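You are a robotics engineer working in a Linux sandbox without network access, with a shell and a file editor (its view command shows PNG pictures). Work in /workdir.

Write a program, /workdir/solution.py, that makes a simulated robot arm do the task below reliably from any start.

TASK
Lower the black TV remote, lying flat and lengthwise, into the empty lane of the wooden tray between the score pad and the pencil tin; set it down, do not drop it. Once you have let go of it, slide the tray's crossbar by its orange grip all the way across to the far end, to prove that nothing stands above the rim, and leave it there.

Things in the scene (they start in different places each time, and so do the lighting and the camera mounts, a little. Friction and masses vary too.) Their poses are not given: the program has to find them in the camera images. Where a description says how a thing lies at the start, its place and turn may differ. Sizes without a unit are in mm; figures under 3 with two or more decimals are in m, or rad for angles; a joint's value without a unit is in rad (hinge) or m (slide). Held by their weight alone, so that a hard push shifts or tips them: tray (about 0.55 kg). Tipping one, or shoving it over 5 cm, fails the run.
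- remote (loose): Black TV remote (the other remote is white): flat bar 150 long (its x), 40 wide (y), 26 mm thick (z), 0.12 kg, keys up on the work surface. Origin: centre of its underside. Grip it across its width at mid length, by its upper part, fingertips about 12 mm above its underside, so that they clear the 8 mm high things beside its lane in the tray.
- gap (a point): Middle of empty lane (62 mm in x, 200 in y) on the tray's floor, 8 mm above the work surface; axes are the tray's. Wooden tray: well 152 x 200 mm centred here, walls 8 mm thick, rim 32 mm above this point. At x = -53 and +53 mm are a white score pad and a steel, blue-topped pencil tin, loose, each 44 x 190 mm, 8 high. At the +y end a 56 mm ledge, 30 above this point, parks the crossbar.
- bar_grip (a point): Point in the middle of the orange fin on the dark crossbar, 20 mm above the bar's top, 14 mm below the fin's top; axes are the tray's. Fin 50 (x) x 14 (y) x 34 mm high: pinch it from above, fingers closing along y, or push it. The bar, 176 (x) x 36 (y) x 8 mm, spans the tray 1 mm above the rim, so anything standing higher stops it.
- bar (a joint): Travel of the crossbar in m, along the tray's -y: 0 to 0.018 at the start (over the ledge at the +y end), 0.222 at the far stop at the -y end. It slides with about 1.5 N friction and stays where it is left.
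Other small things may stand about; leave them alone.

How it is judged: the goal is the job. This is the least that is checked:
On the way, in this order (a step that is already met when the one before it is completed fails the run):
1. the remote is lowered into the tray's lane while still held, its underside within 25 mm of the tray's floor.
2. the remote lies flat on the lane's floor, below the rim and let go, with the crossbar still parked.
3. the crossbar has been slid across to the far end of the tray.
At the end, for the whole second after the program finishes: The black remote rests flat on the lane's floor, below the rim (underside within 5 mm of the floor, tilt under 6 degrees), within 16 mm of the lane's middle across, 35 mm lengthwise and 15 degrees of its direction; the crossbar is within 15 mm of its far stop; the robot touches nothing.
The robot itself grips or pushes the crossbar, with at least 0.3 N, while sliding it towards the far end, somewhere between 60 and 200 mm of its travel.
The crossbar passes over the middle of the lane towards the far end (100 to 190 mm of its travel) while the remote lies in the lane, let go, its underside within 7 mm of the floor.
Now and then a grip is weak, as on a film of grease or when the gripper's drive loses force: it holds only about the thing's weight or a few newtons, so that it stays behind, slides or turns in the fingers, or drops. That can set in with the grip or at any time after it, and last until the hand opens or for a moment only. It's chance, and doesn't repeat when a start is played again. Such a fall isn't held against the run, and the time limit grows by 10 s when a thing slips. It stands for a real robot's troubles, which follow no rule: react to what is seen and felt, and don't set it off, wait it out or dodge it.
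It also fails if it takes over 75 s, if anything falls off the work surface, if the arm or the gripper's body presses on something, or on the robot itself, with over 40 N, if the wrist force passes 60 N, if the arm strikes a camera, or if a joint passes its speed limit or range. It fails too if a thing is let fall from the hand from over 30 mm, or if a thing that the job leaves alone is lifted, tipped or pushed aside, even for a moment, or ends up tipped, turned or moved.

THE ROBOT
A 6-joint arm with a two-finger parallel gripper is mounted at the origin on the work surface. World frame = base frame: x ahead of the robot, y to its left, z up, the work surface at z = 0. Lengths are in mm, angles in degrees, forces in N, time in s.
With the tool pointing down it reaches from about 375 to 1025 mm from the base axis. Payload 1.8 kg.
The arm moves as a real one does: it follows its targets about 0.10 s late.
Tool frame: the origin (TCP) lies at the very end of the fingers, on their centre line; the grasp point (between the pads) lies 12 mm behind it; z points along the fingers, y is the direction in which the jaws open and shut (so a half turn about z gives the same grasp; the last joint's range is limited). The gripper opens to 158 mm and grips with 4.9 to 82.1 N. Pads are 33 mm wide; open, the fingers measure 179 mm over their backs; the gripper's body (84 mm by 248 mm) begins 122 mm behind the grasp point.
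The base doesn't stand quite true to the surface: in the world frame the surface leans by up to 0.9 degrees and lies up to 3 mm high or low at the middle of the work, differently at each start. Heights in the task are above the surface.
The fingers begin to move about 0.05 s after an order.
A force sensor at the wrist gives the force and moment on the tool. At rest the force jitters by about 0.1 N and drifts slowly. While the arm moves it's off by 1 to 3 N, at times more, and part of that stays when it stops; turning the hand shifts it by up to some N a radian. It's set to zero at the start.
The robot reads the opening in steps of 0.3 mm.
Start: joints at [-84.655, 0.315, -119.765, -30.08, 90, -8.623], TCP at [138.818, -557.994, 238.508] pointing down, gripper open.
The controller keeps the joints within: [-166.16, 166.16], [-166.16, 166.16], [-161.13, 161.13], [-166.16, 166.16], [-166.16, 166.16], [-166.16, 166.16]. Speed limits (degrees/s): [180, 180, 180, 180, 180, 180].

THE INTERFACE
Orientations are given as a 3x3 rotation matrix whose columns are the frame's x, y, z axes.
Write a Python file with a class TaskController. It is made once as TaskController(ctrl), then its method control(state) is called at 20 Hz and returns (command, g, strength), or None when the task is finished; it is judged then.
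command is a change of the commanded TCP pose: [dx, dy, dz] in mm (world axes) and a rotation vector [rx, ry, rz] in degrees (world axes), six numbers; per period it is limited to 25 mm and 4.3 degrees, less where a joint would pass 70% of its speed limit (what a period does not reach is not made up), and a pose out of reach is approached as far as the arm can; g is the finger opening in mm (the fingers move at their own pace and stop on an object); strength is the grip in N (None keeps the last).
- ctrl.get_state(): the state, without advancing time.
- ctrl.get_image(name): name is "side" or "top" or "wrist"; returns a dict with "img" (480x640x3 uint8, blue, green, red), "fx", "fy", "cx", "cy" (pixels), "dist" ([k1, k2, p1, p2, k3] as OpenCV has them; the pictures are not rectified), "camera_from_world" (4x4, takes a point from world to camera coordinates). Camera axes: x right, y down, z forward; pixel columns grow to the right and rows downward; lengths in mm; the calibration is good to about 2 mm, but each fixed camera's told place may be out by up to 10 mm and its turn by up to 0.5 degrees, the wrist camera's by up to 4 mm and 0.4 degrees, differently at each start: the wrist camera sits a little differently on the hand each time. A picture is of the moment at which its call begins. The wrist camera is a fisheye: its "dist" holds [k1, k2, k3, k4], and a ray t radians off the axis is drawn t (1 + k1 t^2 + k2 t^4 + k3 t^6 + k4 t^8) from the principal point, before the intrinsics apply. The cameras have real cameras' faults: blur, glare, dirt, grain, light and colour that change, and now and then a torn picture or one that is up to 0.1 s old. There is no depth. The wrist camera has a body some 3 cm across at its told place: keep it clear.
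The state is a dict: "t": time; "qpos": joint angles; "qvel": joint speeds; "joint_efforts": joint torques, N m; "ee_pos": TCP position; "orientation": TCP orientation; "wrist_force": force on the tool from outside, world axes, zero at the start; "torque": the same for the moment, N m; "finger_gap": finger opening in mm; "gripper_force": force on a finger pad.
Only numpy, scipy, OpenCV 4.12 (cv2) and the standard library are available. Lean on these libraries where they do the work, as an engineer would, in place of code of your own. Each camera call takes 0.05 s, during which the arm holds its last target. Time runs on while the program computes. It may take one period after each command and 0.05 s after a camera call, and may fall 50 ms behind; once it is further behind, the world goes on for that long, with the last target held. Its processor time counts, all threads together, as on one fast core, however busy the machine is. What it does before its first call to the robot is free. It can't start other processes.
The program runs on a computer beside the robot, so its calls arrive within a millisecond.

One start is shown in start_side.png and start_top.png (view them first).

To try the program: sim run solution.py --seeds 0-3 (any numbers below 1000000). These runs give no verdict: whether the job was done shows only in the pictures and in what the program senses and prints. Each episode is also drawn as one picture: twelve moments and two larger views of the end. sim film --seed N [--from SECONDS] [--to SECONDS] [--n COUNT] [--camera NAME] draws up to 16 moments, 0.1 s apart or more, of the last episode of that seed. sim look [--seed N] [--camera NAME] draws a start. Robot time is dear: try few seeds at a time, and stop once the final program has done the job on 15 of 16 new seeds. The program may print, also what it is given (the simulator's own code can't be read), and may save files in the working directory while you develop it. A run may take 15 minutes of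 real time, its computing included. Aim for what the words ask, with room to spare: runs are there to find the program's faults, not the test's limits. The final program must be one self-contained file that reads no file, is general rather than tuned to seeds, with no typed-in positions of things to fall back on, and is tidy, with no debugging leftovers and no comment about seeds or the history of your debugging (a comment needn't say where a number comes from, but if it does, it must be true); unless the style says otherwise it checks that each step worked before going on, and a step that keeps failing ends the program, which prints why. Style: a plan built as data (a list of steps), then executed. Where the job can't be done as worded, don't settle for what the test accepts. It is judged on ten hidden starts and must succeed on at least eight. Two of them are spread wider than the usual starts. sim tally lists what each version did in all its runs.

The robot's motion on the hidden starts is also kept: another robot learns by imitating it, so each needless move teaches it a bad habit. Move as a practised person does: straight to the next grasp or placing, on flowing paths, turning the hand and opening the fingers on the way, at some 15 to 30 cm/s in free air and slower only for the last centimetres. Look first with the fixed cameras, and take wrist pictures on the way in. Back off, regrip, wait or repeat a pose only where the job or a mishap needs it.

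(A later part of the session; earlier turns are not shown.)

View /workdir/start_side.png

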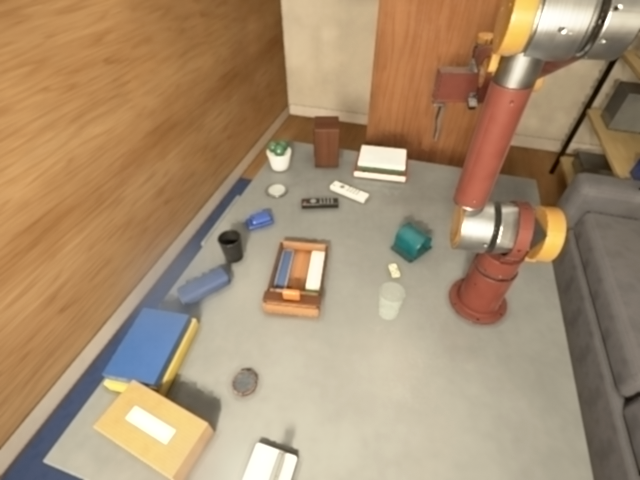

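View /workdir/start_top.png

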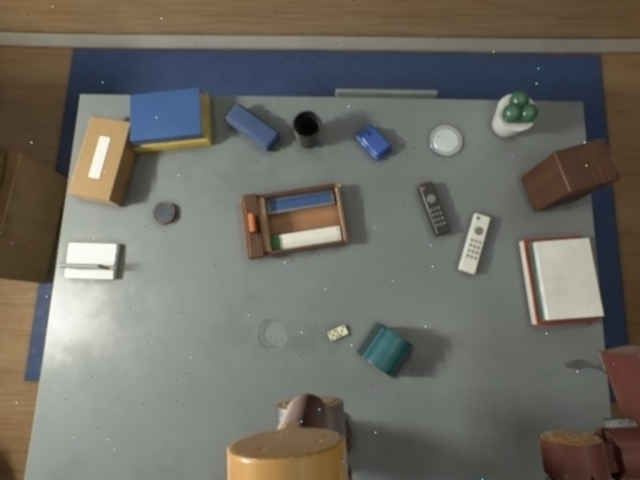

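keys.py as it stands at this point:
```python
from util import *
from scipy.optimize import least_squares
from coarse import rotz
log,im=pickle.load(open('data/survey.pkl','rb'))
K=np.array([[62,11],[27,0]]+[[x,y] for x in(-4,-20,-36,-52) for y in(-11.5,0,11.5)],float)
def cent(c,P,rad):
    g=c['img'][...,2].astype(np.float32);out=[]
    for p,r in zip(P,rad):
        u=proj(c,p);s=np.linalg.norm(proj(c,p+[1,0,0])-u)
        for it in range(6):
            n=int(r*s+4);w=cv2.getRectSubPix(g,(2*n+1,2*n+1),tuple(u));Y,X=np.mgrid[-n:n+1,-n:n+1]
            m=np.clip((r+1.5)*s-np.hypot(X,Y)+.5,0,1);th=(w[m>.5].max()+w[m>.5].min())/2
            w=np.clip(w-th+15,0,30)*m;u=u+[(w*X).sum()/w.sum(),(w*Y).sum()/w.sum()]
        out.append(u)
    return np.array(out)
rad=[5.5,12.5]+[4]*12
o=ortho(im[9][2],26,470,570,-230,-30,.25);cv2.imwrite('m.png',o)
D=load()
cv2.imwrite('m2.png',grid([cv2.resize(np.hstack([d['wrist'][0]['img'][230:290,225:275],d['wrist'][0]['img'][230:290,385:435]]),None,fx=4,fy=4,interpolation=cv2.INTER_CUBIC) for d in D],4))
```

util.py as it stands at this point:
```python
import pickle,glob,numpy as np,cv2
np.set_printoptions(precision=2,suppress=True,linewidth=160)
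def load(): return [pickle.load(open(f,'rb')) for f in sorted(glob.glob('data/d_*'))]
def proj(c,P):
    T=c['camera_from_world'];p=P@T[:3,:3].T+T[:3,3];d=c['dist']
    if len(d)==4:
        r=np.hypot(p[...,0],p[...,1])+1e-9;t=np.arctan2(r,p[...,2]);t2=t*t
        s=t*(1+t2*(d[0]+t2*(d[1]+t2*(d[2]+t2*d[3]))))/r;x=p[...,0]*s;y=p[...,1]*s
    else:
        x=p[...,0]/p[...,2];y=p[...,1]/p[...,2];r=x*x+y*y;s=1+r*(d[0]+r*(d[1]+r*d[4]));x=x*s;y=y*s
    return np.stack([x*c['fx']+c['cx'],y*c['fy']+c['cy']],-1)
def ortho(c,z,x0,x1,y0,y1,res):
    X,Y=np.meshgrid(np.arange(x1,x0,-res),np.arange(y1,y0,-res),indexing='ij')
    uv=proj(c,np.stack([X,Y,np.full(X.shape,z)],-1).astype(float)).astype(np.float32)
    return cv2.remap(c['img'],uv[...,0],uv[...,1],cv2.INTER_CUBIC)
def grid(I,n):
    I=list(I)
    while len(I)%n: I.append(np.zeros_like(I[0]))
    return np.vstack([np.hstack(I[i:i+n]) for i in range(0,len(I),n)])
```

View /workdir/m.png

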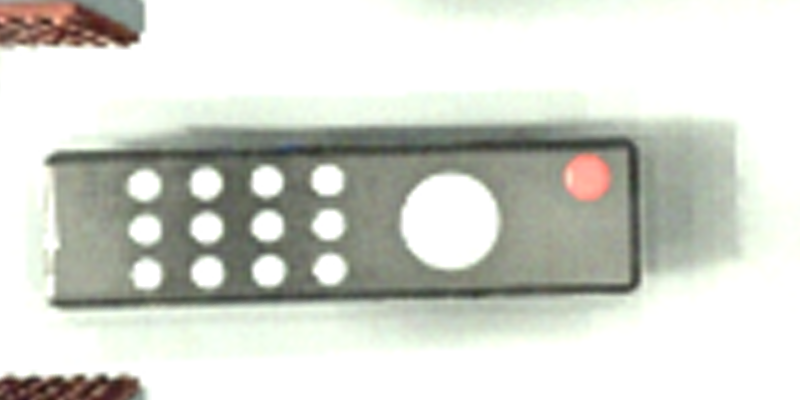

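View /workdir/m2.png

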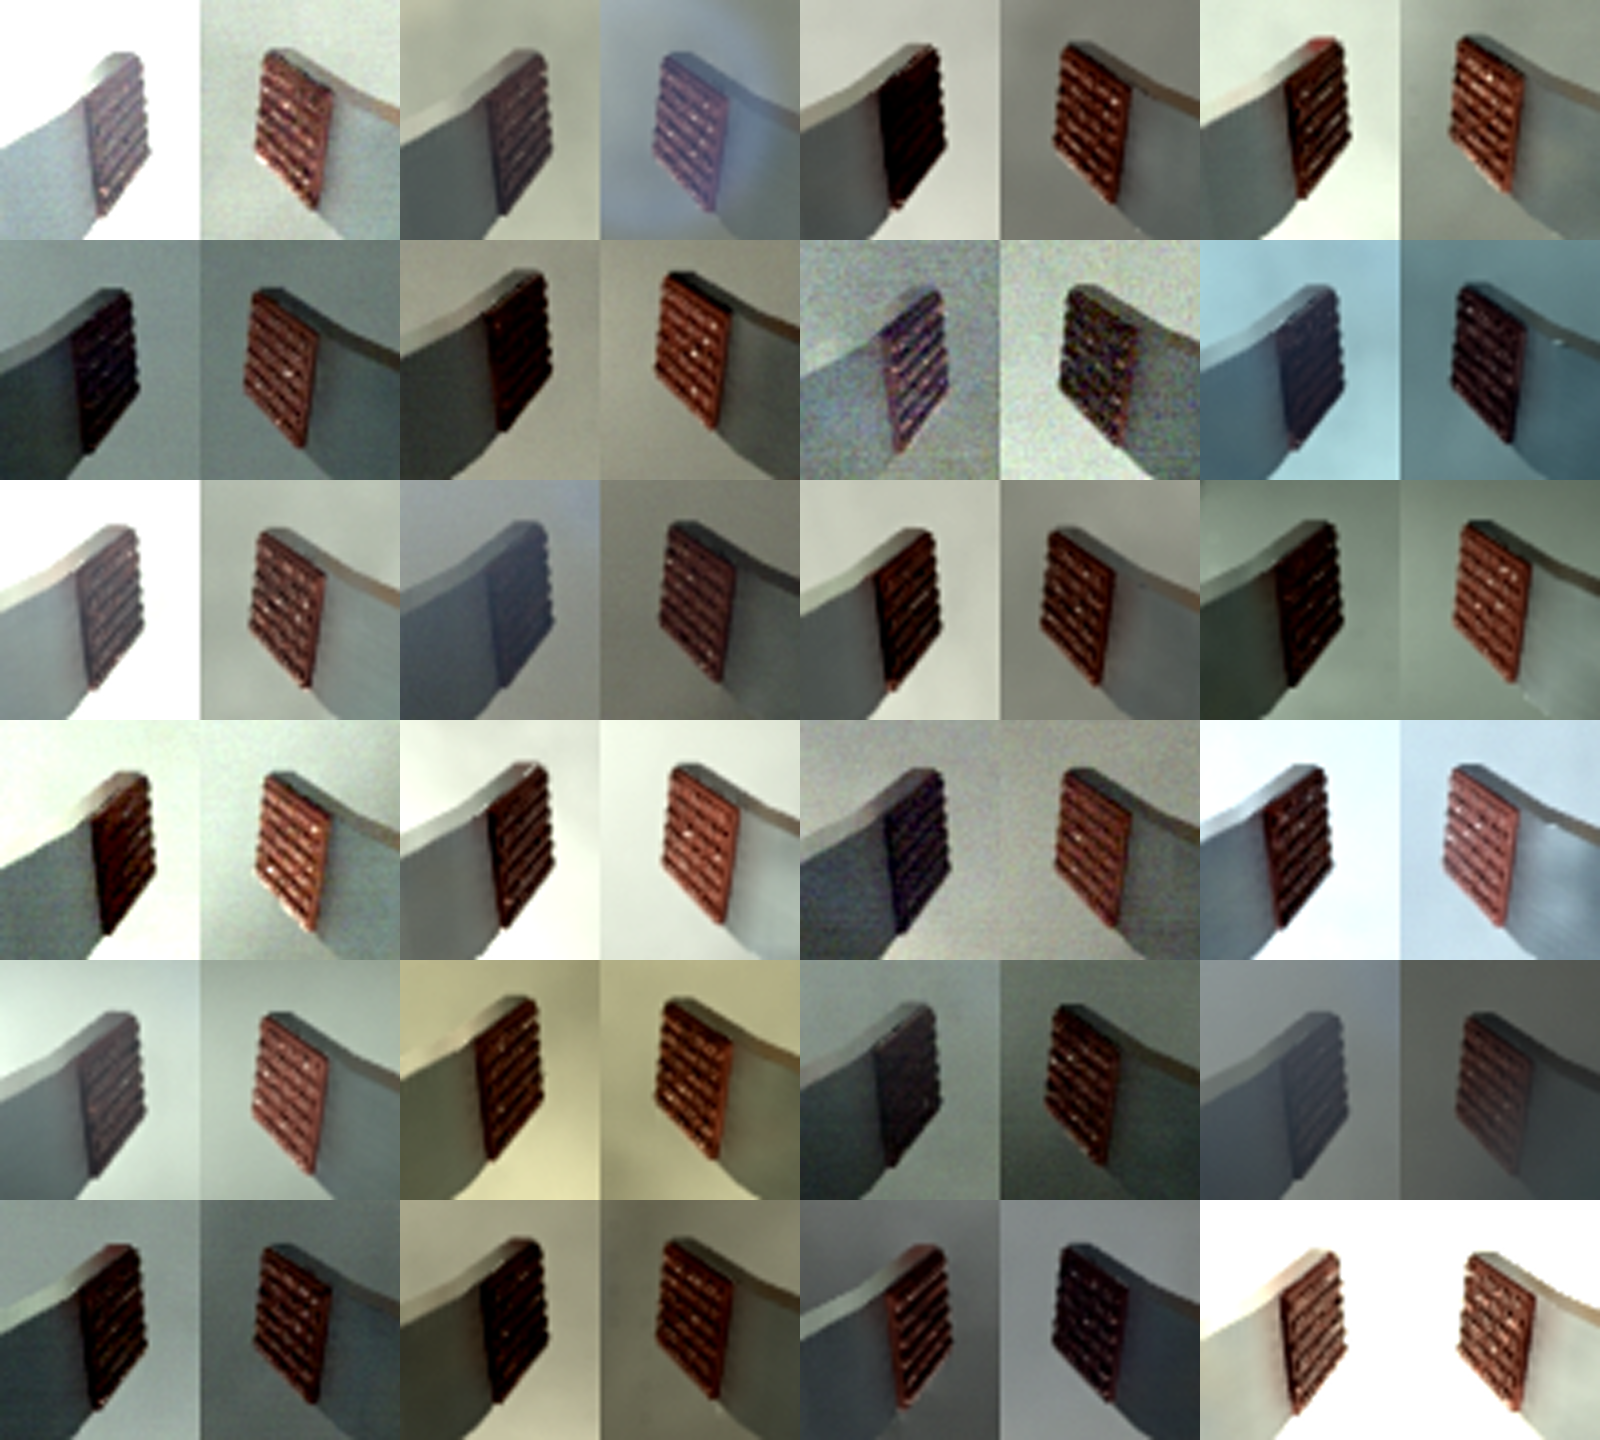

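```bash
cd /workdir; cat >> keys.py <<'E'
from scipy.spatial.transform import Rotation as Ro
K=np.array([[61.4,10.2],[27,0]]+[[x,y] for x in(-3.7,-19,-34.5,-49.8) for y in(-11.1,0,11.1)],float)
K3=np.c_[K,np.zeros(14)]
P0=K3*.992@rotz(np.radians(-88.5)).T+[570-224*.25,-30-343.5*.25,26]
obs={}
for k in (7,8,9,10,11,12,13,6,5):
    c=im[k][2];obs[k]=cent(c,P0,rad);print(k,(obs[k]-proj(c,P0)).mean(0),(obs[k]-proj(c,P0)).std(0))
def res(x):
    P=np.c_[x[:28].reshape(14,2),np.zeros(14)];P[:,2]=x[28]+(P[:,1]+115)*x[29];r=[]
    E=np.eye(4);E[:3,:3]=Ro.from_rotvec(x[30:33]/57.3).as_matrix();E[:3,3]=x[33:36]
    for k in (7,8,9,10,11,12,13):
        c=dict(im[k][2]);c['camera_from_world']=E@c['camera_from_world'];c['fx']*=1+x[36];c['fy']*=1+x[36];r.append((proj(c,P)-obs[k]).ravel())
    return np.r_[np.concatenate(r),x[30:33]*.3,x[33:36]*.05,x[36]*20]
s=least_squares(res,np.r_[P0[:,:2].ravel(),26,np.zeros(8)],loss='soft_l1',f_scale=.2);x=s.x
print(x[28:]*[1,57.3,1,1,1,1,1,1,100],np.median(abs(s.fun)))
P=x[:28].reshape(14,2);d=P[1]-P[12];a=np.arctan2(d[1],d[0]);print((P-P[1])@rotz(a)[:2,:2]+[27,0])
E
python3 keys.py
cat > pads.py <<'E'
from util import *
D=load();acc=[]
for d in D:
    s=d['state'];c=dict(d['wrist'][0]);
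    g=np.log(c['img'].astype(np.float32).mean(2)+10);g=(g-g[230:290,225:435].mean())/g[230:290,225:435].std();acc.append(g)
g=np.mean(acc,0);g=np.clip((g+2.5)*60,0,255).astype(np.uint8)
c=dict(D[0]['wrist'][0]);s=D[0]['state'];T=np.eye(4);T[:3,:3]=s['orientation'];T[:3,3]=s['ee_pos'];c['camera_from_world']=c['camera_from_world']@T;c['img']=g
out=[]
for y in(-79,79):
    Z,X=np.meshgrid(np.arange(-50,20,.1),np.arange(30,-30,-.1));uv=proj(c,np.stack([X,X*0+y,Z],-1)).astype(np.float32)
    o=cv2.cvtColor(cv2.remap(g,uv[...,0],uv[...,1],cv2.INTER_CUBIC),8);cv2.rectangle(o,(260,135),(500,465),(0,255,0));out.append(o)
cv2.imwrite('m.png',np.hstack(out))
E
python3 pads.py
```

View /workdir/m.png

```text
7 [-0.24  0.66] [0.09 0.1 ]
8 [-0.08  0.87] [0.11 0.29]
9 [-0.02  0.08] [0.08 0.08]
10 [-0.67 -0.68] [0.15 0.19]
11 [-0.61 -0.95] [0.12 0.19]
12 [-0.38 -1.12] [0.17 0.36]
13 [2.2  1.04] [0.35 0.1 ]
6 [-0.28  0.65] [0.11 0.13]
5 [0.34 0.71] [1.77 0.57]
[28.36  0.57 -0.27 -0.18  0.09  1.39  1.19  0.14  0.36] 0.061636963495857344
[[ 61.33   9.98]
 [ 27.     0.  ]
 [ -2.98 -10.98]
 [ -2.95   0.12]
 [ -3.06  11.05]
 [-18.02 -10.99]
 [-18.01   0.08]
 [-17.97  11.  ]
 [-33.1  -11.  ]
 [-33.11   0.02]
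 [-33.22  10.98]
 [-48.21 -10.99]
 [-47.96  -0.  ]
 [-48.03  10.98]]
```

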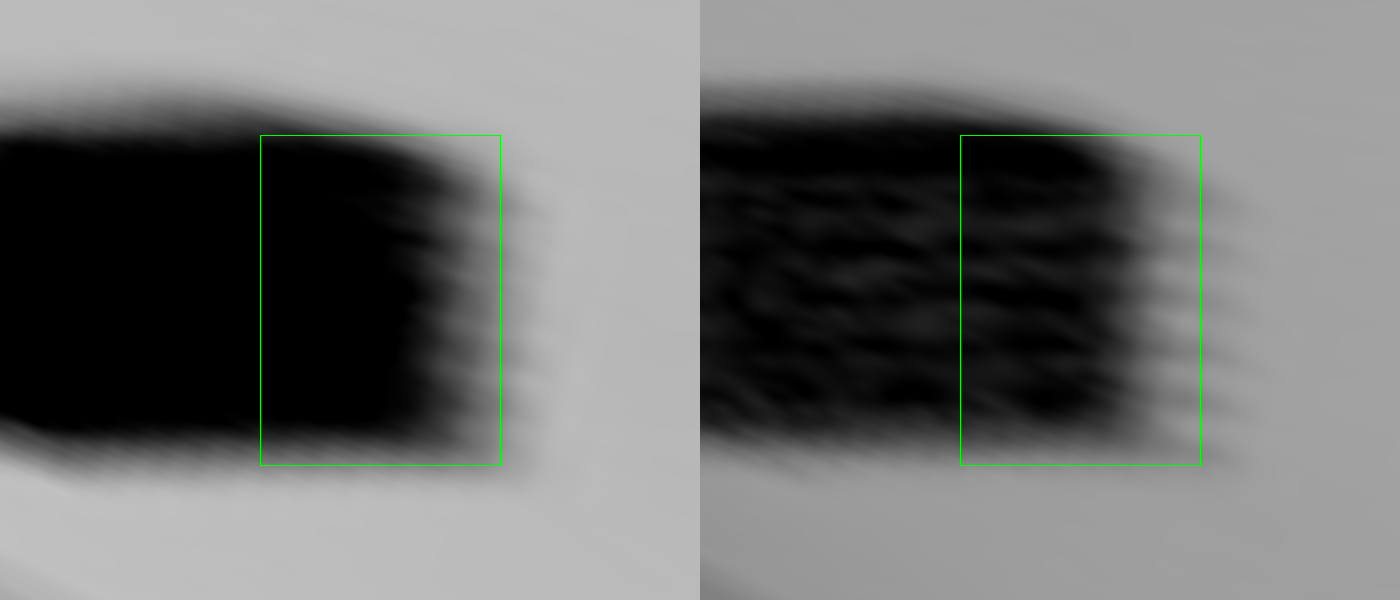

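```bash
cd /workdir; cat > solution.py <<'E'
"""Lay the black remote in the tray's lane, then slide the crossbar over it.

Lengths are in mm, angles in radians, times in s. A frame is a 4x4 matrix; a pose is
[x, y, z, yaw, pitch, roll]. The "hand" frame is the tool frame turned half about its x
axis, so that its z points up like the remote's and the tray's. The wrist camera sits on
the hand's +x side.
"""
from collections import deque, namedtuple

import cv2
import numpy as np
from scipy.ndimage import map_coordinates
from scipy.optimize import least_squares
from scipy.spatial.transform import Rotation

cv2.setNumThreads(1)

# Robot
PERIOD, LAG = 0.05, 0.10
MAX_STEP, MAX_TURN = 24.5, np.radians(4.2)
START_TARGET = np.array([138.818, -557.994, 238.508, np.radians(-76.032), 0, 0])
WRIST_RANGE = np.radians(158)
SHOULDER_OFFSET = 86.0
NEAREST_REACH = 395.0
HAND_FROM_TOOL = np.diag([1.0, -1.0, -1.0])
FINGER_HALF_WIDTH = 16.5

# Remote, in its own frame; a key is (x, y, radius)
REMOTE_HALF = np.array([75.0, 20.0])
KEY_HEIGHT = 26.5
KEYS = np.array([(60.2, 10, 5.5), (26, 0, 12.3)]
                + [(x, y, 4) for x in (-4, -19, -34, -49) for y in (-11, 0, 11)])
KEY_POINTS = np.c_[KEYS[:, :2], np.full(len(KEYS), KEY_HEIGHT)]

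# Tray, in the frame of the lane's middle
FLOOR, RIM, BAR_TOP, FIN_TOP = 8.0, 32.0, 41.0, 75.0
BAR_HOME, BAR_TRAVEL, FIN_HALF = 138.0, 222.0, 7.0

# Choices
SPEED, TURN_RATE, ACCELERATION = 270.0, np.radians(70), 900.0
CREEP_SPEED = 22.0
GRIP_HEIGHT, GRIP_FORCE = 13.0, 30.0
GRASP_GAP, RELEASE_GAP, PUSH_GAP = 64.0, 52.0, 16.0
HOVER, CARRY_HEIGHT = 100.0, 105.0
LOOK_INTERVAL = 0.19


class StepFailed(Exception):
    """A step's check did not pass."""


# ---------------------------------------------------------------- geometry

def frame(x=0.0, y=0.0, z=0.0, yaw=0.0, pitch=0.0, roll=0.0):
    result = np.eye(4)
    result[:3, :3] = Rotation.from_euler("ZYX", [yaw, pitch, roll]).as_matrix()
    result[:3, 3] = x, y, z
    return result


def pose_of(matrix, near_yaw=0.0):
    """The pose of a frame, with its yaw unwound to lie nearest to near_yaw."""
    angles = Rotation.from_matrix(matrix[:3, :3]).as_euler("ZYX")
    angles[0] = near_yaw + wrap(angles[0] - near_yaw)
    return np.r_[matrix[:3, 3], angles]


def wrap(angle, period=2 * np.pi):
    return (angle + period / 2) % period - period / 2


def apply(matrix, points):
    return np.asarray(points, float) @ matrix[:3, :3].T + matrix[:3, 3]


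def relative(base, other):
    return np.linalg.solve(base, other)


def tilt_of(matrix):
    return np.arccos(np.clip(matrix[2, 2], -1, 1))


def median_frame(frames):
    """Consensus of several sightings; a stale or torn picture is outvoted."""
    yaw = pose_of(frames[-1])[3]
    return frame(*np.median([pose_of(f, yaw) for f in frames], axis=0))


def limited(vector, limit):
    return vector * min(1.0, limit / max(np.linalg.norm(vector), 1e-9))


# ---------------------------------------------------------------- vision

class View:
    """A picture with its calibration; shift corrects the told place, in camera axes."""

    def __init__(self, picture, shift=0.0, hand=None, gap=None):
        self.image = picture["img"]
        self.matrix = np.array([[picture["fx"], 0, picture["cx"]],
                                [0, picture["fy"], picture["cy"]], [0, 0, 1.0]])
        self.dist = np.asarray(picture["dist"], float)
        self.model = cv2.fisheye if len(self.dist) == 4 else cv2
        self.from_world = np.array(picture["camera_from_world"], float)
        self.from_world[:3, 3] += shift
        self.centre = np.linalg.inv(self.from_world)[:3, 3]
        self.hand, self.gap = hand, gap

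    def project(self, points):
        local = apply(self.from_world, points).reshape(-1, 1, 3)
        pixels = self.model.projectPoints(local, np.zeros(3), np.zeros(3), self.matrix, self.dist)[0]
        return pixels.reshape(-1, 2)

    def rectify(self, plane, half, scale):
        """The xy plane of a frame as a picture, about +-half mm wide, at scale mm a pixel."""
        nx, ny = (int(round(h / scale)) for h in half)
        to_plane = np.array([[scale, 0, -nx * scale], [0, scale, -ny * scale], [0, 0, 0], [0, 0, 1]])
        rays = (self.from_world @ plane @ to_plane)[:3]
        maps = self.model.initUndistortRectifyMap(self.matrix, self.dist, np.linalg.inv(rays), np.eye(3),
                                                  (2 * nx + 1, 2 * ny + 1), cv2.CV_32FC1)
        return cv2.remap(self.image, *maps, cv2.INTER_LINEAR,
                         borderMode=cv2.BORDER_REPLICATE).astype(np.float32)

    def sees(self, points, held=None):
        """Which points the gripper, and the remote held at this frame, leave in the wrist camera's sight."""
        visible = clear_of_body(self.from_world, points)
        eye = apply(np.linalg.inv(self.hand), self.centre)
        rays = apply(np.linalg.inv(self.hand), points) - eye
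        for height in range(0, 135, 12):
            x, y, _ = (eye + rays * ((height - eye[2]) / rays[:, 2:])).T
            beyond = abs(y) - self.gap / 2
            visible &= ~((abs(x) < 22) & (beyond > -2) & (beyond < 14 + 0.2 * height)
                         & (rays[:, 2] + eye[2] < height))
        if held is not None:
            eye = apply(np.linalg.inv(held), self.centre)
            rays = apply(np.linalg.inv(held), points) - eye
            crossing = eye + rays * ((KEY_HEIGHT - eye[2]) / rays[:, 2:])
            visible &= (abs(crossing[:, :2]) > REMOTE_HALF + 3).any(axis=1)
        return visible


def clear_of_body(camera_from_world, points):
    """The gripper's body fills the lower part of the wrist picture."""
    x, y, z = apply(camera_from_world, points).T
    return (y < 0.27 * z) & (y > -1.4 * z) & (abs(x) < 1.5 * z)


def patch_grid(half, scale):
    return np.meshgrid(*(np.arange(-round(h / scale), round(h / scale) + 1) * scale for h in half))


def coverage(depth, scale):
    return np.clip(depth / scale + 0.5, 0, 1).astype(np.float32)


def best_match(picture, template):
    """Correlation of the best match, and its offset in pixels from the picture's middle."""
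    scores = cv2.matchTemplate(picture, template, cv2.TM_CCOEFF_NORMED)
    _, best, _, (u, v) = cv2.minMaxLoc(scores)
    offset = np.array([u, v]) - (np.array(scores.shape[::-1]) - 1) / 2
    for axis, line in enumerate((scores[v, max(u - 1, 0):u + 2], scores[max(v - 1, 0):v + 2, u])):
        if len(line) == 3:
            offset[axis] += 0.5 * (line[2] - line[0]) / (2 * line[1] - line[0] - line[2] + 1e-6)
    return best, offset


def search(view, start, height, reach, turns, scale, feature, templates):
    """Best match of the templates around a frame, over shifts and turns: (score, frame).

    Each template comes with the turn at which it shows the thing."""
    half = np.array(templates[0][0].shape[1::-1]) * scale / 2 + reach
    best = (-1.0, start)
    for turn in turns:
        turned = start @ frame(yaw=turn)
        picture = feature(view.rectify(turned @ frame(z=height), half, scale))
        for template, drawn_turn in templates:
            score, offset = best_match(picture, template)
            if score > best[0]:
                best = (score, turned @ frame(*offset * scale, yaw=drawn_turn))
    return best


def search_remote(view, start, reach, turns, scale, margin, either_way=False):
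    """Look for the dark body with its light keys; margin is how much surround is matched too."""
    x, y = patch_grid(REMOTE_HALF + margin, scale)
    template = 1 - coverage(np.minimum(REMOTE_HALF[0] - abs(x), REMOTE_HALF[1] - abs(y)), scale)
    template *= 0.6
    for key_x, key_y, radius in KEYS:
        template += coverage(radius - np.hypot(x - key_x, y - key_y), scale)
    template = cv2.GaussianBlur(template, (0, 0), 0.8)
    templates = [(template, 0.0)] + either_way * [(template[::-1, ::-1].copy(), np.pi)]
    return search(view, start, KEY_HEIGHT, reach, turns, scale, lambda bgr: cv2.log(bgr[..., 2] + 20), templates)


def search_tray(view, start, reach, turns):
    """Look for warm wood holding a white and a blue strip, either way round."""
    scale = 6.0
    x, y = patch_grid((114, 186), scale)
    templates = []
    for side in (53, -53):
        template = np.zeros(x.shape + (2,), np.float32)
        for middle_x, middle_y, half_x, half_y, look in ((0, 28, 84, 136, (0.7, 0)), (side, 0, 22, 95, (0, 0.2)),
                                                         (-side, 0, 20, 93, (-0.6, 0)), (0, 130, 25, 8, (1.2, 0.05))):
            inside = coverage(np.minimum(half_x - abs(x - middle_x), half_y - abs(y - middle_y)), scale)[..., None]
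            template += inside * (np.float32(look) - template)
        templates.append((template, 0.0))

    def warmth_and_light(bgr):
        blue, green, red = cv2.split(cv2.log(bgr + 8))
        return cv2.merge([red - blue, 0.3 * green])

    return search(view, start, 20.0, reach, turns, scale, warmth_and_light, templates)


def fit_keys(view, guess, may_tilt):
    """The remote's frame from the centres of its keys, or None. The guess must be within 4 mm."""
    scale, slack = 0.75, 6
    plane = guess @ frame(z=KEY_HEIGHT)
    picture = view.rectify(plane, REMOTE_HALF + 5, scale)[..., 2].copy()
    middle = (np.array(picture.shape[::-1]) - 1) / 2
    model, seen = [], []
    for key, point, visible in zip(KEYS, KEY_POINTS, view.sees(apply(guess, KEY_POINTS))):
        x, y = patch_grid([key[2] + 2.3] * 2, scale)
        size = len(x) + 2 * slack
        window = cv2.getRectSubPix(picture, (size, size), tuple(middle + key[:2] / scale))
        score, offset = best_match(window, coverage(key[2] - np.hypot(x, y), 2.0))
        if visible and score > 0.6 and abs(offset).max() < slack:
            model.append(point)
            seen.append([*(key[:2] + offset * scale), 0])
    if len(model) < 8 or np.ptp(model, axis=0)[0] < 55:
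        return None
    seen = apply(view.from_world @ plane, seen)
    start = view.from_world @ guess

    def errors(change, stiffness):
        points = apply(start @ frame(*change), model)
        pixels = (points[:, :2] / points[:, 2:] - seen[:, :2] / seen[:, 2:]) * view.matrix[0, 0]
        return np.r_[pixels.ravel(), stiffness * change[4:]]

    def solve(stiffness):
        fit = least_squares(errors, np.zeros(6), args=(stiffness,), loss="soft_l1", f_scale=0.3,
                            x_scale=[1, 1, 3, 0.02, 0.05, 0.05], ftol=1e-3, max_nfev=12)
        return np.mean(abs(fit.fun[:-2])), guess @ frame(*fit.x)

    error, found = solve(300.0)
    if may_tilt and error > 0.15:
        tilted_error, tilted = solve(1.0)
        if tilted_error < 0.6 * error:
            error, found = tilted_error, tilted
    return found if error < 0.5 else None


def track_remote(view, guess, reach, turns=(0.0,), may_tilt=False, either_way=False):
    """The remote's frame in a wrist picture, looked for near a guess, or None."""
    score, found = search_remote(view, guess, reach, turns, 1.6, -2, either_way)
    return fit_keys(view, found, may_tilt) if score > 0.4 else None


def edge_offsets(view, values, points, normals, reach):
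    """Distance along each normal to the steepest rise of values, and that rise."""
    step = 0.5
    along = np.arange(-reach - step, reach + 1.5 * step, step)
    pixels = view.project(points)
    direction = view.project(points + normals) - pixels
    samples = pixels[:, None] + along[None, :, None] * direction[:, None]
    profile = map_coordinates(values, [samples[..., 1], samples[..., 0]], order=1, mode="nearest")
    slope = cv2.GaussianBlur(profile[:, 2:] - profile[:, :-2], (7, 1), 1.2)
    peak = slope.max(axis=1, keepdims=True)
    near = abs(along[1:-1] - along[1:-1][slope.argmax(axis=1)][:, None]) <= 2.0
    weight = np.maximum(slope - 0.5 * peak, 0) * near + 1e-9
    return weight @ along[1:-1] / weight.sum(axis=1), peak[:, 0]


def fit_edges(view, values, start, points, normals, reach, stiffness):
    """Shift and turn a frame until its edge points lie on rises of values: (frame, which points agree).

    stiffness holds x, y, z and yaw to the start, in mm of edge error for each mm or radian."""
    turned_normals = normals @ start[:3, :3].T
    offsets, rise = edge_offsets(view, values, apply(start, points), turned_normals, reach)
    weight = np.clip(rise / max(np.median(rise), 1e-3), 0, 1)
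    eye = apply(np.linalg.inv(start), view.centre)
    tangents = np.cross(normals, [0, 0, 1.0])
    planes = np.cross(tangents, points + offsets[:, None] * normals - eye)
    planes /= np.sum(planes * normals, axis=1, keepdims=True)
    jacobian = np.c_[planes, np.cross(points, planes)[:, 2]]
    system = np.vstack([jacobian * weight[:, None], np.diag(stiffness)])
    wanted = np.r_[offsets * weight, np.zeros(4)]
    change = np.zeros(4)
    for tolerance in (reach / 2, 0.7):
        change = least_squares(lambda c: system @ c - wanted, change, lambda c: system.copy(), loss="cauchy",
                               f_scale=tolerance, x_scale=[1, 1, 3, 0.01], ftol=1e-3, max_nfev=10).x
    return start @ frame(*change), (abs(jacobian @ change - offsets) < 1.5) & (weight > 0.2)


def tray_edges(eye):
    """Points where wood meets something less warm, seen from eye, with normals into the wood."""
    points, normals = [], []
    for side in (1, -1):
        lines = [(84, -1, -FLOOR if side * eye[0] > 84 else RIM, 96), (31, -1, 0 if side * eye[0] < 31 else 8, 64)]
        if side * eye[0] < 60:
            lines.append((75, 1, 8, 64))
        for x, inward, z, last in lines:
            for y in np.arange(-88 if z != RIM else -102, last, 6):
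                points.append((side * x, y, z))
                normals.append((side * inward, 0, 0))
    for x in np.arange(-78, 79, 4):
        points.append((x, -108, -FLOOR if eye[1] < -108 else RIM))
        normals.append((0, 1, 0))
    return np.array(points, float), np.array(normals, float)


def warmth(view):
    blue, _, red = cv2.split(view.image)
    return cv2.subtract(red, blue, dtype=cv2.CV_32F)


def track_tray(view, guess, reaches, held=None):
    """The tray's frame from its edges, looked for near a guess, or None."""
    values, found = warmth(view), guess
    for reach in reaches:
        points, normals = tray_edges(apply(np.linalg.inv(found), view.centre))
        if view.hand is not None:
            visible = view.sees(apply(found, points), held)
            points, normals = points[visible], normals[visible]
        if len(points) < 50:
            return None
        height_stiffness = 30.0 if view.hand is None else 0.1
        found, agree = fit_edges(view, values, found, points, normals, reach, [0.02, 0.02, height_stiffness, 2.0])
    groups = (points[:, 0] * normals[:, 0] == -84) & (points[:, 0] > 0), points[:, 0] == -84, normals[:, 1] > 0
    return found if agree.mean() > 0.5 and all(agree[g].sum() >= 5 for g in groups) else None


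def wrist_camera_shift(view):
    """Error of the wrist camera's told place, in its own axes, from the outline of the open pads."""
    points, normals = [], []
    for side in (1, -1):
        y = side * view.gap / 2
        points += [(x, y, 3.0) for x in np.arange(-12, 11, 1.5)]
        normals += [(0, -side, 0)] * 16
    grey = cv2.cvtColor(view.image, cv2.COLOR_BGR2GRAY).astype(np.float32)
    found = view.hand
    for reach in (7, 3):
        found, agree = fit_edges(view, grey, found, np.array(points), np.array(normals, float), reach, [30, 0.1, 0.1, 300])
    shift = found[:3, 3] - view.hand[:3, 3]
    if agree.mean() < 0.7 or np.linalg.norm(shift) > 8:
        return np.zeros(3)
    return view.from_world[:3, :3] @ shift


# ---------------------------------------------------------------- motion

class Path:
    """The hand's wanted pose over time: a sum of smooth strokes that may overlap."""

    def __init__(self, pose):
        self.base, self.strokes = np.array(pose, float), []

    @property
    def goal(self):
        return self.base + sum(stroke[0] for stroke in self.strokes)

    @property
    def end(self):
        return max((start + cruise + ramp for _, start, cruise, ramp in self.strokes), default=0.0)

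    def at(self, time):
        def run(t, ramp):
            rising = np.clip(t, 0, ramp)
            return rising / 2 - ramp / (2 * np.pi) * np.sin(np.pi * rising / ramp) + max(t - ramp, 0)

        return self.base + sum(change * (run(time - start, ramp) - run(time - start - cruise, ramp)) / cruise
                               for change, start, cruise, ramp in self.strokes)

    @staticmethod
    def timing(change, speed=SPEED):
        """Time from the start until braking begins, and the time that braking takes."""
        length = max(np.linalg.norm(change[:3]), np.linalg.norm(change[3:]) * speed / TURN_RATE)
        ramp = max(0.15, min(np.sqrt(np.pi * length / 2 / ACCELERATION), np.pi * speed / 2 / ACCELERATION))
        return max(length / speed, ramp), ramp

    def add(self, change, start, speed=SPEED, timing=None):
        """Add a stroke; returns the time at which it ends."""
        change = np.r_[change, np.zeros(6 - len(change))]
        cruise, ramp = timing or self.timing(change, speed)
        self.strokes.append((change, start, cruise, ramp))
        return start + cruise + ramp

    def brake(self, time, ramp=0.2):
        """Drop what is planned and come to rest."""
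        change = (self.at(time + 0.01) - self.at(time - 0.01)) / 0.02 * ramp
        self.base = self.at(time) - change / 2
        self.strokes = [(change, time - ramp, ramp, ramp)]


class Arm:
    """Follows a Path and keeps what the robot senses. Its generators yield once a period."""

    def __init__(self, ctrl):
        self.ctrl, self.state = ctrl, ctrl.get_state()
        self.path, self.target = Path(START_TARGET), frame(*START_TARGET)
        self.opening = self.state["finger_gap"]
        self.camera_shift = np.zeros(3)
        self.camera_from_hand = None
        self.clock = self.lead = 0.0
        self.looked = -np.inf
        self.forces = deque(maxlen=8)

    @property
    def hand(self):
        result = np.eye(4)
        result[:3, :3] = self.state["orientation"] @ HAND_FROM_TOOL
        result[:3, 3] = self.state["ee_pos"]
        return result

    @property
    def gap(self):
        return self.state["finger_gap"]

    @property
    def moving(self):
        return self.clock < self.path.end + LAG

    def sense(self, state):
        self.state = state
        self.clock += PERIOD
        self.forces.append(np.array(state["wrist_force"]))

    def command(self):
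        wanted = frame(*self.path.at(self.clock + PERIOD + self.lead))
        self.lead = 0.0
        step = limited(wanted[:3, 3] - self.target[:3, 3], MAX_STEP)
        turn = limited(Rotation.from_matrix(wanted[:3, :3] @ self.target[:3, :3].T).as_rotvec(), MAX_TURN)
        self.target[:3, 3] += step
        self.target[:3, :3] = Rotation.from_rotvec(turn).as_matrix() @ self.target[:3, :3]
        return np.r_[step, np.degrees(turn)], self.opening, GRIP_FORCE

    def still_picture(self, name, count):
        """Median of a few pictures, which drops grain and a torn one."""
        pictures = [self.ctrl.get_image(name) for _ in range(count)]
        return dict(pictures[-1], img=np.sort([p["img"] for p in pictures], axis=0)[count // 2])

    def may_look(self):
        return self.clock - self.looked > LOOK_INTERVAL

    def would_see(self, points):
        return clear_of_body(self.camera_from_hand @ np.linalg.inv(self.hand), points).all()

    def look(self):
        """A wrist picture on the move; the period it costs is shared between the commands around it."""
        self.lead = PERIOD / 2
        yield
        view = View(self.ctrl.get_image("wrist"), self.camera_shift, self.hand, self.gap)
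        self.clock += PERIOD
        self.looked, self.lead = self.clock, -PERIOD / 2
        return view

    def steer(self, goal):
        """Bend the path so that it ends at this frame."""
        old = self.path.goal
        self.path.add(pose_of(goal, old[3]) - old, self.clock, 120.0)

    def travel(self, change, start):
        """A stroke across the table, bowed outwards if it would pass too near the base."""
        origin = self.path.goal[:2]
        cruise, ramp = self.path.timing(change)
        line = origin + np.linspace(0, 1, 11)[:, None] * change[:2]
        radii = np.linalg.norm(line, axis=1)
        lacking = min(NEAREST_REACH, radii[0], radii[-1]) - radii.min()
        if lacking > 1:
            bow, quarter = line[5] / radii[5] * 1.3 * lacking, (cruise + ramp) / 4
            self.path.add(bow, start, timing=(quarter, quarter))
            self.path.add(-bow, start + 2 * quarter, timing=(quarter, quarter))
        return self.path.add(change, start)

    def finish(self):
        while self.moving:
            yield

    def force_rise(self, direction):
        """How far the force along direction has risen over the last moments."""
        along = np.array(self.forces) @ direction
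        return along[-1] - np.median(along[:-2])

    def hold_here(self):
        self.path = Path(np.r_[self.state["ee_pos"], self.path.at(self.clock)[3:]])


def wrist_angle(position, yaw):
    """The last joint's angle with the hand pointing down."""
    return np.arctan2(position[1], position[0]) - np.arcsin(SHOULDER_OFFSET / np.hypot(*position[:2])) - yaw


# ---------------------------------------------------------------- the job

class Job:
    """The steps of the job, as generators that raise StepFailed when their check does not pass."""

    def __init__(self, arm):
        self.arm = arm
        self.remote = self.tray = None      # frames in the world
        self.in_hand = None                 # the remote's frame in the hand's
        self.tray_is_rough = True           # so far seen by a fixed camera only

    def survey(self):
        """Find the tray and the remote with the fixed cameras, and true up the wrist camera."""
        arm = self.arm
        wrist = View(arm.still_picture("wrist", 3), 0.0, arm.hand, arm.gap)
        arm.camera_from_hand = wrist.from_world @ arm.hand
        arm.camera_shift = wrist_camera_shift(wrist)
        for name in ("top", "side"):
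            view = View(arm.still_picture(name, 3))
            if self.tray is None:
                score, tray = search_tray(view, frame(600, 0, FLOOR), 450, np.radians(np.arange(-60, 61, 5)))
                if score > 0.5:
                    refined = track_tray(view, tray, (10, 5))
                    self.tray = tray if refined is None else refined
            if self.remote is None:
                score, remote = search_remote(view, frame(600, -100), 480, np.radians(np.arange(0, 180, 6)), 3.5, 6, True)
                if score > 0.55:
                    self.remote = search_remote(view, remote, 8, np.radians(np.arange(-4, 5)), 2.5, 6)[1]
            if self.tray is not None and self.remote is not None:
                return
        yield
        raise StepFailed("the fixed cameras do not show the " + ("tray" if self.tray is None else "black remote"))

    def grasp_turn(self):
        """Which way round to grip (0 or a half turn): the least turning within the last joint's range."""
        now, final = self.arm.path.goal[3], pose_of(self.tray)[3] - np.pi / 2
        remote = pose_of(self.remote)

        def cost(turn):
            yaw = final + wrap(remote[3] + turn - final)
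            return abs(yaw - now) + abs(final - yaw) + 10 * (abs(wrist_angle(remote, yaw)) > WRIST_RANGE)

        turn = min((0.0, np.pi), key=cost)
        return turn, final + wrap(remote[3] + turn - final)

    def reach_remote(self):
        """Swing over the remote and down around it, steering by wrist pictures."""
        arm, path = self.arm, self.arm.path
        turn, yaw = self.grasp_turn()
        grasp = frame(z=GRIP_HEIGHT, yaw=turn)
        change = pose_of(self.remote @ grasp, yaw) - path.goal
        descent = self.remote[:3, 2] * -min(HOVER, max(-change[2], 0))
        arm.opening = GRASP_GAP
        over = arm.travel(change - np.r_[descent, 0, 0, 0], arm.clock)
        path.add(descent, max(arm.clock, over - 0.4), 130.0)
        first_guess, sightings, misses = self.remote, [], 0
        while arm.moving:
            height = relative(self.remote, arm.hand)[2, 3]
            if height < 65 and len(sightings) < 2 and misses > 1 or height < 45 and not sightings:
                raise StepFailed("the wrist camera does not find the remote")
            near = arm.clock > over - 0.7 and arm.would_see(apply(self.remote, KEY_POINTS[1:]))
            if near and height > 35 and arm.may_look():
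                view = yield from arm.look()
                turns = (0.0,) if sightings else np.radians([-5, 0, 5])
                found = track_remote(view, self.remote, 30, turns, either_way=not sightings)
                if found is None:
                    misses += 1
                else:
                    if relative(self.remote, found)[0, 0] < 0:
                        grasp = frame(yaw=np.pi) @ grasp
                    sightings.append(found)
                    self.remote = median_frame(sightings[-5:])
                    arm.steer(self.remote @ grasp)
            yield
        if self.tray_is_rough:
            self.tray[:2, 3] += (self.remote - first_guess)[:2, 3]
            self.tray_is_rough = False
        if np.linalg.norm((arm.hand - self.remote @ grasp)[:3, 3]) > 5:
            raise StepFailed("the hand did not get to the remote")

    def grip(self):
        arm = self.arm
        arm.opening = 0.0
        deadline, before = arm.clock + 1.2, np.inf
        while arm.clock < deadline and not (before - arm.gap < 0.4 and arm.gap < GRASP_GAP - 5):
            before = arm.gap
            yield
        self.in_hand = relative(arm.hand, self.remote)
        self.in_hand = frame(self.in_hand[0, 3], 0, self.in_hand[2, 3], 0 if self.in_hand[0, 0] > 0 else np.pi)
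        self.check_held()

    def check_held(self):
        if abs(self.arm.gap - 2 * REMOTE_HALF[1]) > 4:
            raise StepFailed(f"the remote is not between the fingers (opening {self.arm.gap:.0f} mm)")
        self.remote = self.arm.hand @ self.in_hand

    def placing(self, height):
        """The hand's frame that holds the remote level, at this height over the lane's middle."""
        yaw = -np.pi / 2 if self.in_hand[0, 0] > 0 else np.pi / 2
        return self.tray @ frame(z=height, yaw=yaw) @ np.linalg.inv(self.in_hand)

    def check_in_hand(self, view):
        """Update how the remote sits between the fingers; False if the picture does not show it there."""
        found = track_remote(view, view.hand @ self.in_hand, 12, may_tilt=True)
        if found is not None:
            self.in_hand = relative(view.hand, found)
        return found is not None

    def carry(self):
        """Lift the remote, take it over the lane and lower it nearly to the floor."""
        arm, path = self.arm, self.arm.path
        clearance = 7.0
        goal = pose_of(self.placing(clearance), pose_of(self.tray)[3] - np.pi / 2)
        change = goal - path.goal
        lift = CARRY_HEIGHT - self.remote[2, 3]
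        lifted = path.add([0, 0, lift], arm.clock)
        over = max(arm.travel(change * [1, 1, 0, 1, 1, 1], arm.clock + 0.3), lifted + 0.3)
        down = path.add([0, 0, change[2] - lift], over - 0.4, 130.0)
        sightings, unseen, lift_checked = [], 0, False
        while arm.clock < down - 0.3:
            self.check_held()
            height = relative(self.tray, self.remote)[2, 3]
            near = arm.clock > over - 0.5 and arm.would_see(apply(self.tray, [[84, -30, RIM], [-84, -30, RIM]]))
            if arm.may_look() and (near or not lift_checked and arm.clock > lifted - 0.45):
                view = yield from arm.look()
                lift_checked = self.check_in_hand(view)
                unseen = 0 if lift_checked else unseen + 1
                if unseen > 2:
                    raise StepFailed("the remote is not seen in the hand")
                if near:
                    reaches = (8, 3) if sightings else (14, 6, 3)
                    found = track_tray(view, self.tray, reaches, view.hand @ self.in_hand)
                    if found is not None:
                        sightings.append(found)
                        self.tray = median_frame(sightings)
                    arm.steer(self.placing(clearance))
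            if arm.clock > over and height < RIM + 10 and not sightings:
                raise StepFailed("the wrist camera does not find the tray")
            yield

    def set_down(self):
        """Creep down until the floor is felt."""
        arm = self.arm
        arm.path.add([0, 0, -13], arm.clock, CREEP_SPEED)
        while arm.moving:
            self.check_held()
            height = relative(self.tray, self.remote)[2, 3]
            if height < 9 and arm.force_rise([0, 0, 1]) > 2.5:
                arm.hold_here()
                self.tray[2, 3] += height
                return
            yield
        raise StepFailed("the lane's floor was not felt")

    def release(self):
        arm = self.arm
        arm.opening = RELEASE_GAP
        deadline = arm.clock + 1.0
        while arm.gap < RELEASE_GAP - 6:
            if arm.clock > deadline:
                raise StepFailed("the fingers do not open")
            yield

    def pushing(self, travel, height=BAR_TOP + 11):
        """The hand's frame with the fingers' edges on the fin, the crossbar being at this travel."""
        return self.tray @ frame(0, BAR_HOME - travel + FIN_HALF + FINGER_HALF_WIDTH, height, -np.pi / 2)

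    def reach_fin(self):
        """Arch over the fin and down behind it, checking on the way that the remote lies in the lane."""
        arm, path = self.arm, self.arm.path
        change = pose_of(self.pushing(-12), path.goal[3]) - path.goal
        lift = self.tray[2, 3] + FIN_TOP + 15 - path.goal[2]
        path.add([0, 0, lift], arm.clock)
        over = path.add(change * [1, 1, 0, 1, 1, 1], arm.clock + 0.25)
        down = path.add([0, 0, change[2] - lift], over - 0.22)
        seated = False
        while arm.clock < down - 0.1:
            here = relative(self.tray, arm.hand)[:3, 3]
            if here[2] > RIM + 5:
                arm.opening = PUSH_GAP
            if here[1] > 110 and arm.may_look():
                view = yield from arm.look()
                tray = track_tray(view, self.tray, (10, 3), self.remote)
                remote = track_remote(view, self.remote, 30, may_tilt=True)
                if tray is not None and remote is not None:
                    lying = relative(tray, remote)
                    seated |= abs(lying[0, 3]) < 12 and lying[2, 3] < 6 and tilt_of(lying) < 0.1
            yield

    def slide_bar(self):
        arm, path = self.arm, self.arm.path
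        change = pose_of(self.pushing(BAR_TRAVEL - 7), path.goal[3]) - path.goal
        end = path.add(change, arm.clock, 170.0)
        path.add(-self.tray[:3, 1] * 13, end - 0.2, CREEP_SPEED)
        while arm.moving:
            yield

    def withdraw(self):
        arm = self.arm
        arm.path.add(self.tray[:3, 1] * 10, arm.clock)
        arm.path.add([0, 0, 60], arm.clock + 0.1)
        yield from arm.finish()
        yield from arm.look()

    def wait_for_light(self):
        yield

    def find_remote_again(self):
        self.arm.path.brake(self.arm.clock)
        yield from self.arm.finish()
        yield from self.arm.look()
        raise StepFailed("no recovery")


Step = namedtuple("Step", "name action recovery resume attempts")

PLAN = [
    Step("survey", Job.survey, Job.wait_for_light, "survey", 4),
    Step("reach remote", Job.reach_remote, Job.find_remote_again, "reach remote", 4),
    Step("grip", Job.grip, Job.find_remote_again, "reach remote", 4),
    Step("carry", Job.carry, Job.find_remote_again, "reach remote", 4),
    Step("set down", Job.set_down, Job.find_remote_again, "reach remote", 4),
    Step("release", Job.release, Job.wait_for_light, "release", 2),
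    Step("reach fin", Job.reach_fin, Job.find_remote_again, "reach remote", 3),
    Step("slide bar", Job.slide_bar, Job.wait_for_light, "slide bar", 3),
    Step("withdraw", Job.withdraw, Job.wait_for_light, "slide bar", 3),
]


class TaskController:
    def __init__(self, ctrl):
        self.arm = Arm(ctrl)
        self.job = Job(self.arm)
        self.run = self.execute(PLAN)

    def execute(self, plan):
        """Run the steps in turn; after a failed one, recover and resume where it says."""
        names = [step.name for step in plan]
        failures = dict.fromkeys(names, 0)
        index = 0
        while index < len(plan):
            step = self.step = plan[index]
            try:
                yield from step.action(self.job)
                index += 1
            except StepFailed as failure:
                print(f"{self.arm.state['t']:.1f} s, {step.name}: {failure}")
                failures[step.name] += 1
                try:
                    if failures[step.name] >= step.attempts:
                        raise StepFailed(f"'{step.name}' failed {step.attempts} times")
                    yield from step.recovery(self.job)
                except StepFailed as reason:
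                    print(f"Giving up: {reason}")
                    return
                index = names.index(step.resume)
        print("Done.")

    def control(self, state):
        self.arm.sense(state)
        try:
            next(self.run)
        except StopIteration:
            return None
        return self.arm.command()
E
cat > t1.py <<'E'
from util import *
import solution as S,time
for d in load():
    s=d['state'];H=np.eye(4);H[:3,:3]=s['orientation']@S.HAND_FROM_TOOL;H[:3,3]=s['ee_pos']
    med=lambda n:dict(d[n][0],img=np.sort([p['img'] for p in d[n]],axis=0)[1])
    w=med('wrist'); 
    if 'C' not in globals(): C=w['camera_from_world']@H
    w['camera_from_world']=C@np.linalg.inv(H)
    sh=S.wrist_camera_shift(S.View(w,0,H,s['finger_gap']));o=[C[:3,:3].T@sh];globals().setdefault('A',[]).append(o[0])
    for n in('top','side'):
        v=S.View(med(n));t0=time.process_time()
        a,T=S.search_tray(v,S.frame(600,0,8),450,np.radians(np.arange(-60,61,5)));T2=S.track_tray(v,T,(10,5));t1=time.process_time()
        b,R=S.search_remote(v,S.frame(600,-100),480,np.radians(np.arange(0,180,6)),3.5,6,True);t2=time.process_time()
        f=lambda T:None if T is None else (S.pose_of(T)[[0,1,3]]*[1,1,57.3]).round().astype(int)
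        o+=[n,round(a,2),f(T),f(T2),round(b,2),f(R)]
    print(*o,round(t1-t0,2),round(t2-t1,2))
print(np.mean(A,0),np.std(A,0))
E
python3 t1.py
```

```text
[-0.   -0.74  2.31] top 0.81 [551 146 -20] None 0.82 [ 520 -118  -90] side 0.78 [534 153 -20] None 0.64 [ 506 -109  -84] 0.16 0.09
[ 0.   -1.16 -0.1 ] top 0.86 [458 -23 -20] [457 -23 -16] 0.64 [ 577 -243   12] side 0.78 [458  -6 -20] None 0.63 [ 578 -224   12] 0.16 0.09
[-0.   -0.07  2.38] top 0.87 [557   7   5] [558   6   3] 0.72 [ 512 -391 -126] side 0.78 [557  16   5] None 0.42 [489  32  96] 0.15 0.08
[-0.   -0.21 -2.2 ] top 0.86 [456  50  -5] None 0.64 [ 570 -190   36] side 0.78 [461  59   0] None 0.46 [ 578 -184   36] 0.16 0.08
[0.   2.48 1.31] top 0.85 [519  98 -10] [519  96 -10] 0.54 [ 389 -121 -102] side 0.79 [522  90 -10] None 0.42 [537 255 -96] 0.15 0.08
[ 0.   -1.3  -0.75] top 0.8 [574  60 -10] None 0.53 [ 491 -315   12] side 0.7 [574  64  -5] None 0.45 [ 495 -302    6] 0.15 0.08
[ 0.   -1.19  3.68] top 0.85 [485 138  -5] None 0.68 [ 624 -107 -156] side 0.77 [491 145  -5] None 0.71 [ 629 -104 -156] 0.15 0.08
[0.   0.63 1.43] top 0.86 [564 133 -10] None 0.7 [ 557 -147 -132] side 0.79 [566 141 -10] None 0.46 [ 563 -141 -132] 0.15 0.08
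[0.   0.71 1.37] top 0.87 [494 123  10] None 0.85 [ 517 -211   90] side 0.82 [487 123  10] None 0.74 [ 511 -219   90] 0.15 0.08
[-0.   -2.09  1.51] top 0.83 [527  98  10] None 0.63 [ 671 -134  -48] side 0.79 [513 120  10] None 0.4 [ 655 -112  -42] 0.15 0.08
[-0.    2.54 -1.3 ] top 0.87 [557  94 -15] [556  95 -14] 0.72 [ 537 -211   36] side 0.79 [552 110 -15] None 0.57 [ 537 -193   36] 0.15 0.08
[0.   0.33 3.3 ] top 0.84 [420 217   5] None 0.47 [ 446 -460 -174] side 0.83 [421 222  10] None 0.5 [ 459 -484 -174] 0.15 0.08
[-0.   -2.02 -0.42] top 0.66 [483 140 -20] None 0.53 [ 585 -152  -48] side 0.79 [501 145 -20] None 0.57 [ 612 -152  -54] 0.16 0.09
[-0.   -2.62  2.5 ] top 0.79 [649 147 -10] None 0.69 [ 464 -175   72] side 0.8 [631 146 -10] None 0.42 [993  63  90] 0.16 0.08
[ 0.   -0.88  1.19] top 0.8 [668  73  15] None 0.64 [ 602 -325 -174] side 0.75 [675  69  15] None 0.56 [ 611 -336 -168] 0.15 0.08
[0.   3.71 3.23] top 0.8 [540 244 -20] None 0.52 [ 453 -304   78] side 0.79 [532 248 -20] None 0.49 [ 767 -219   -6] 0.15 0.08
[0.   0.17 2.62] top 0.85 [552 -67   5] None 0.6 [ 456 -336   54] side 0.76 [567 -68   5] None 0.41 [967 253 -90] 0.15 0.08
[0.   0.04 3.34] top 0.86 [533  94  -5] None 0.71 [ 421 -250 -126] side 0.8 [542  80  -5] None 0.44 [  34 -439   78] 0.15 0.08
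[0.   1.81 0.5 ] top 0.86 [442  40 -15] None 0.51 [ 545 -470    0] side 0.8 [445  36 -20] None 0.51 [ 550 -473   -6] 0.14 0.08
[ 0.   -0.88  2.9 ] top 0.84 [494  80 -15] None 0.6 [ 531 -159   84] side 0.73 [490  91 -15] None 0.44 [ 837 -598  -12] 0.16 0.09
[-0.   -0.25  2.24] top 0.84 [516 130 -15] None 0.53 [ 531 -454    6] side 0.8 [524 138 -15] None 0.69 [ 542 -451    6] 0.16 0.09
[-0.   -0.87  1.88] top 0.86 [655  56 -15] None 0.71 [ 616 -354  -42] side 0.79 [630  60 -15] None 0.49 [ 601 -346  -48] 0.16 0.09
[-0.   -0.83 -0.56] top 0.87 [577  86  10] None 0.67 [ 502 -233 -108] side 0.83 [575 100  10] None 0.47 [ 495 -224 -102] 0.15 0.09
[ 0.   -0.81  4.88] top 0.84 [627  69 -20] [628  70 -16] 0.82 [ 503 -136   96] side 0.8 [622  83 -15] None 0.77 [ 502 -130   96] 0.15 0.08
[-0.   -0.15  1.55] [0.   1.5  1.71]
```

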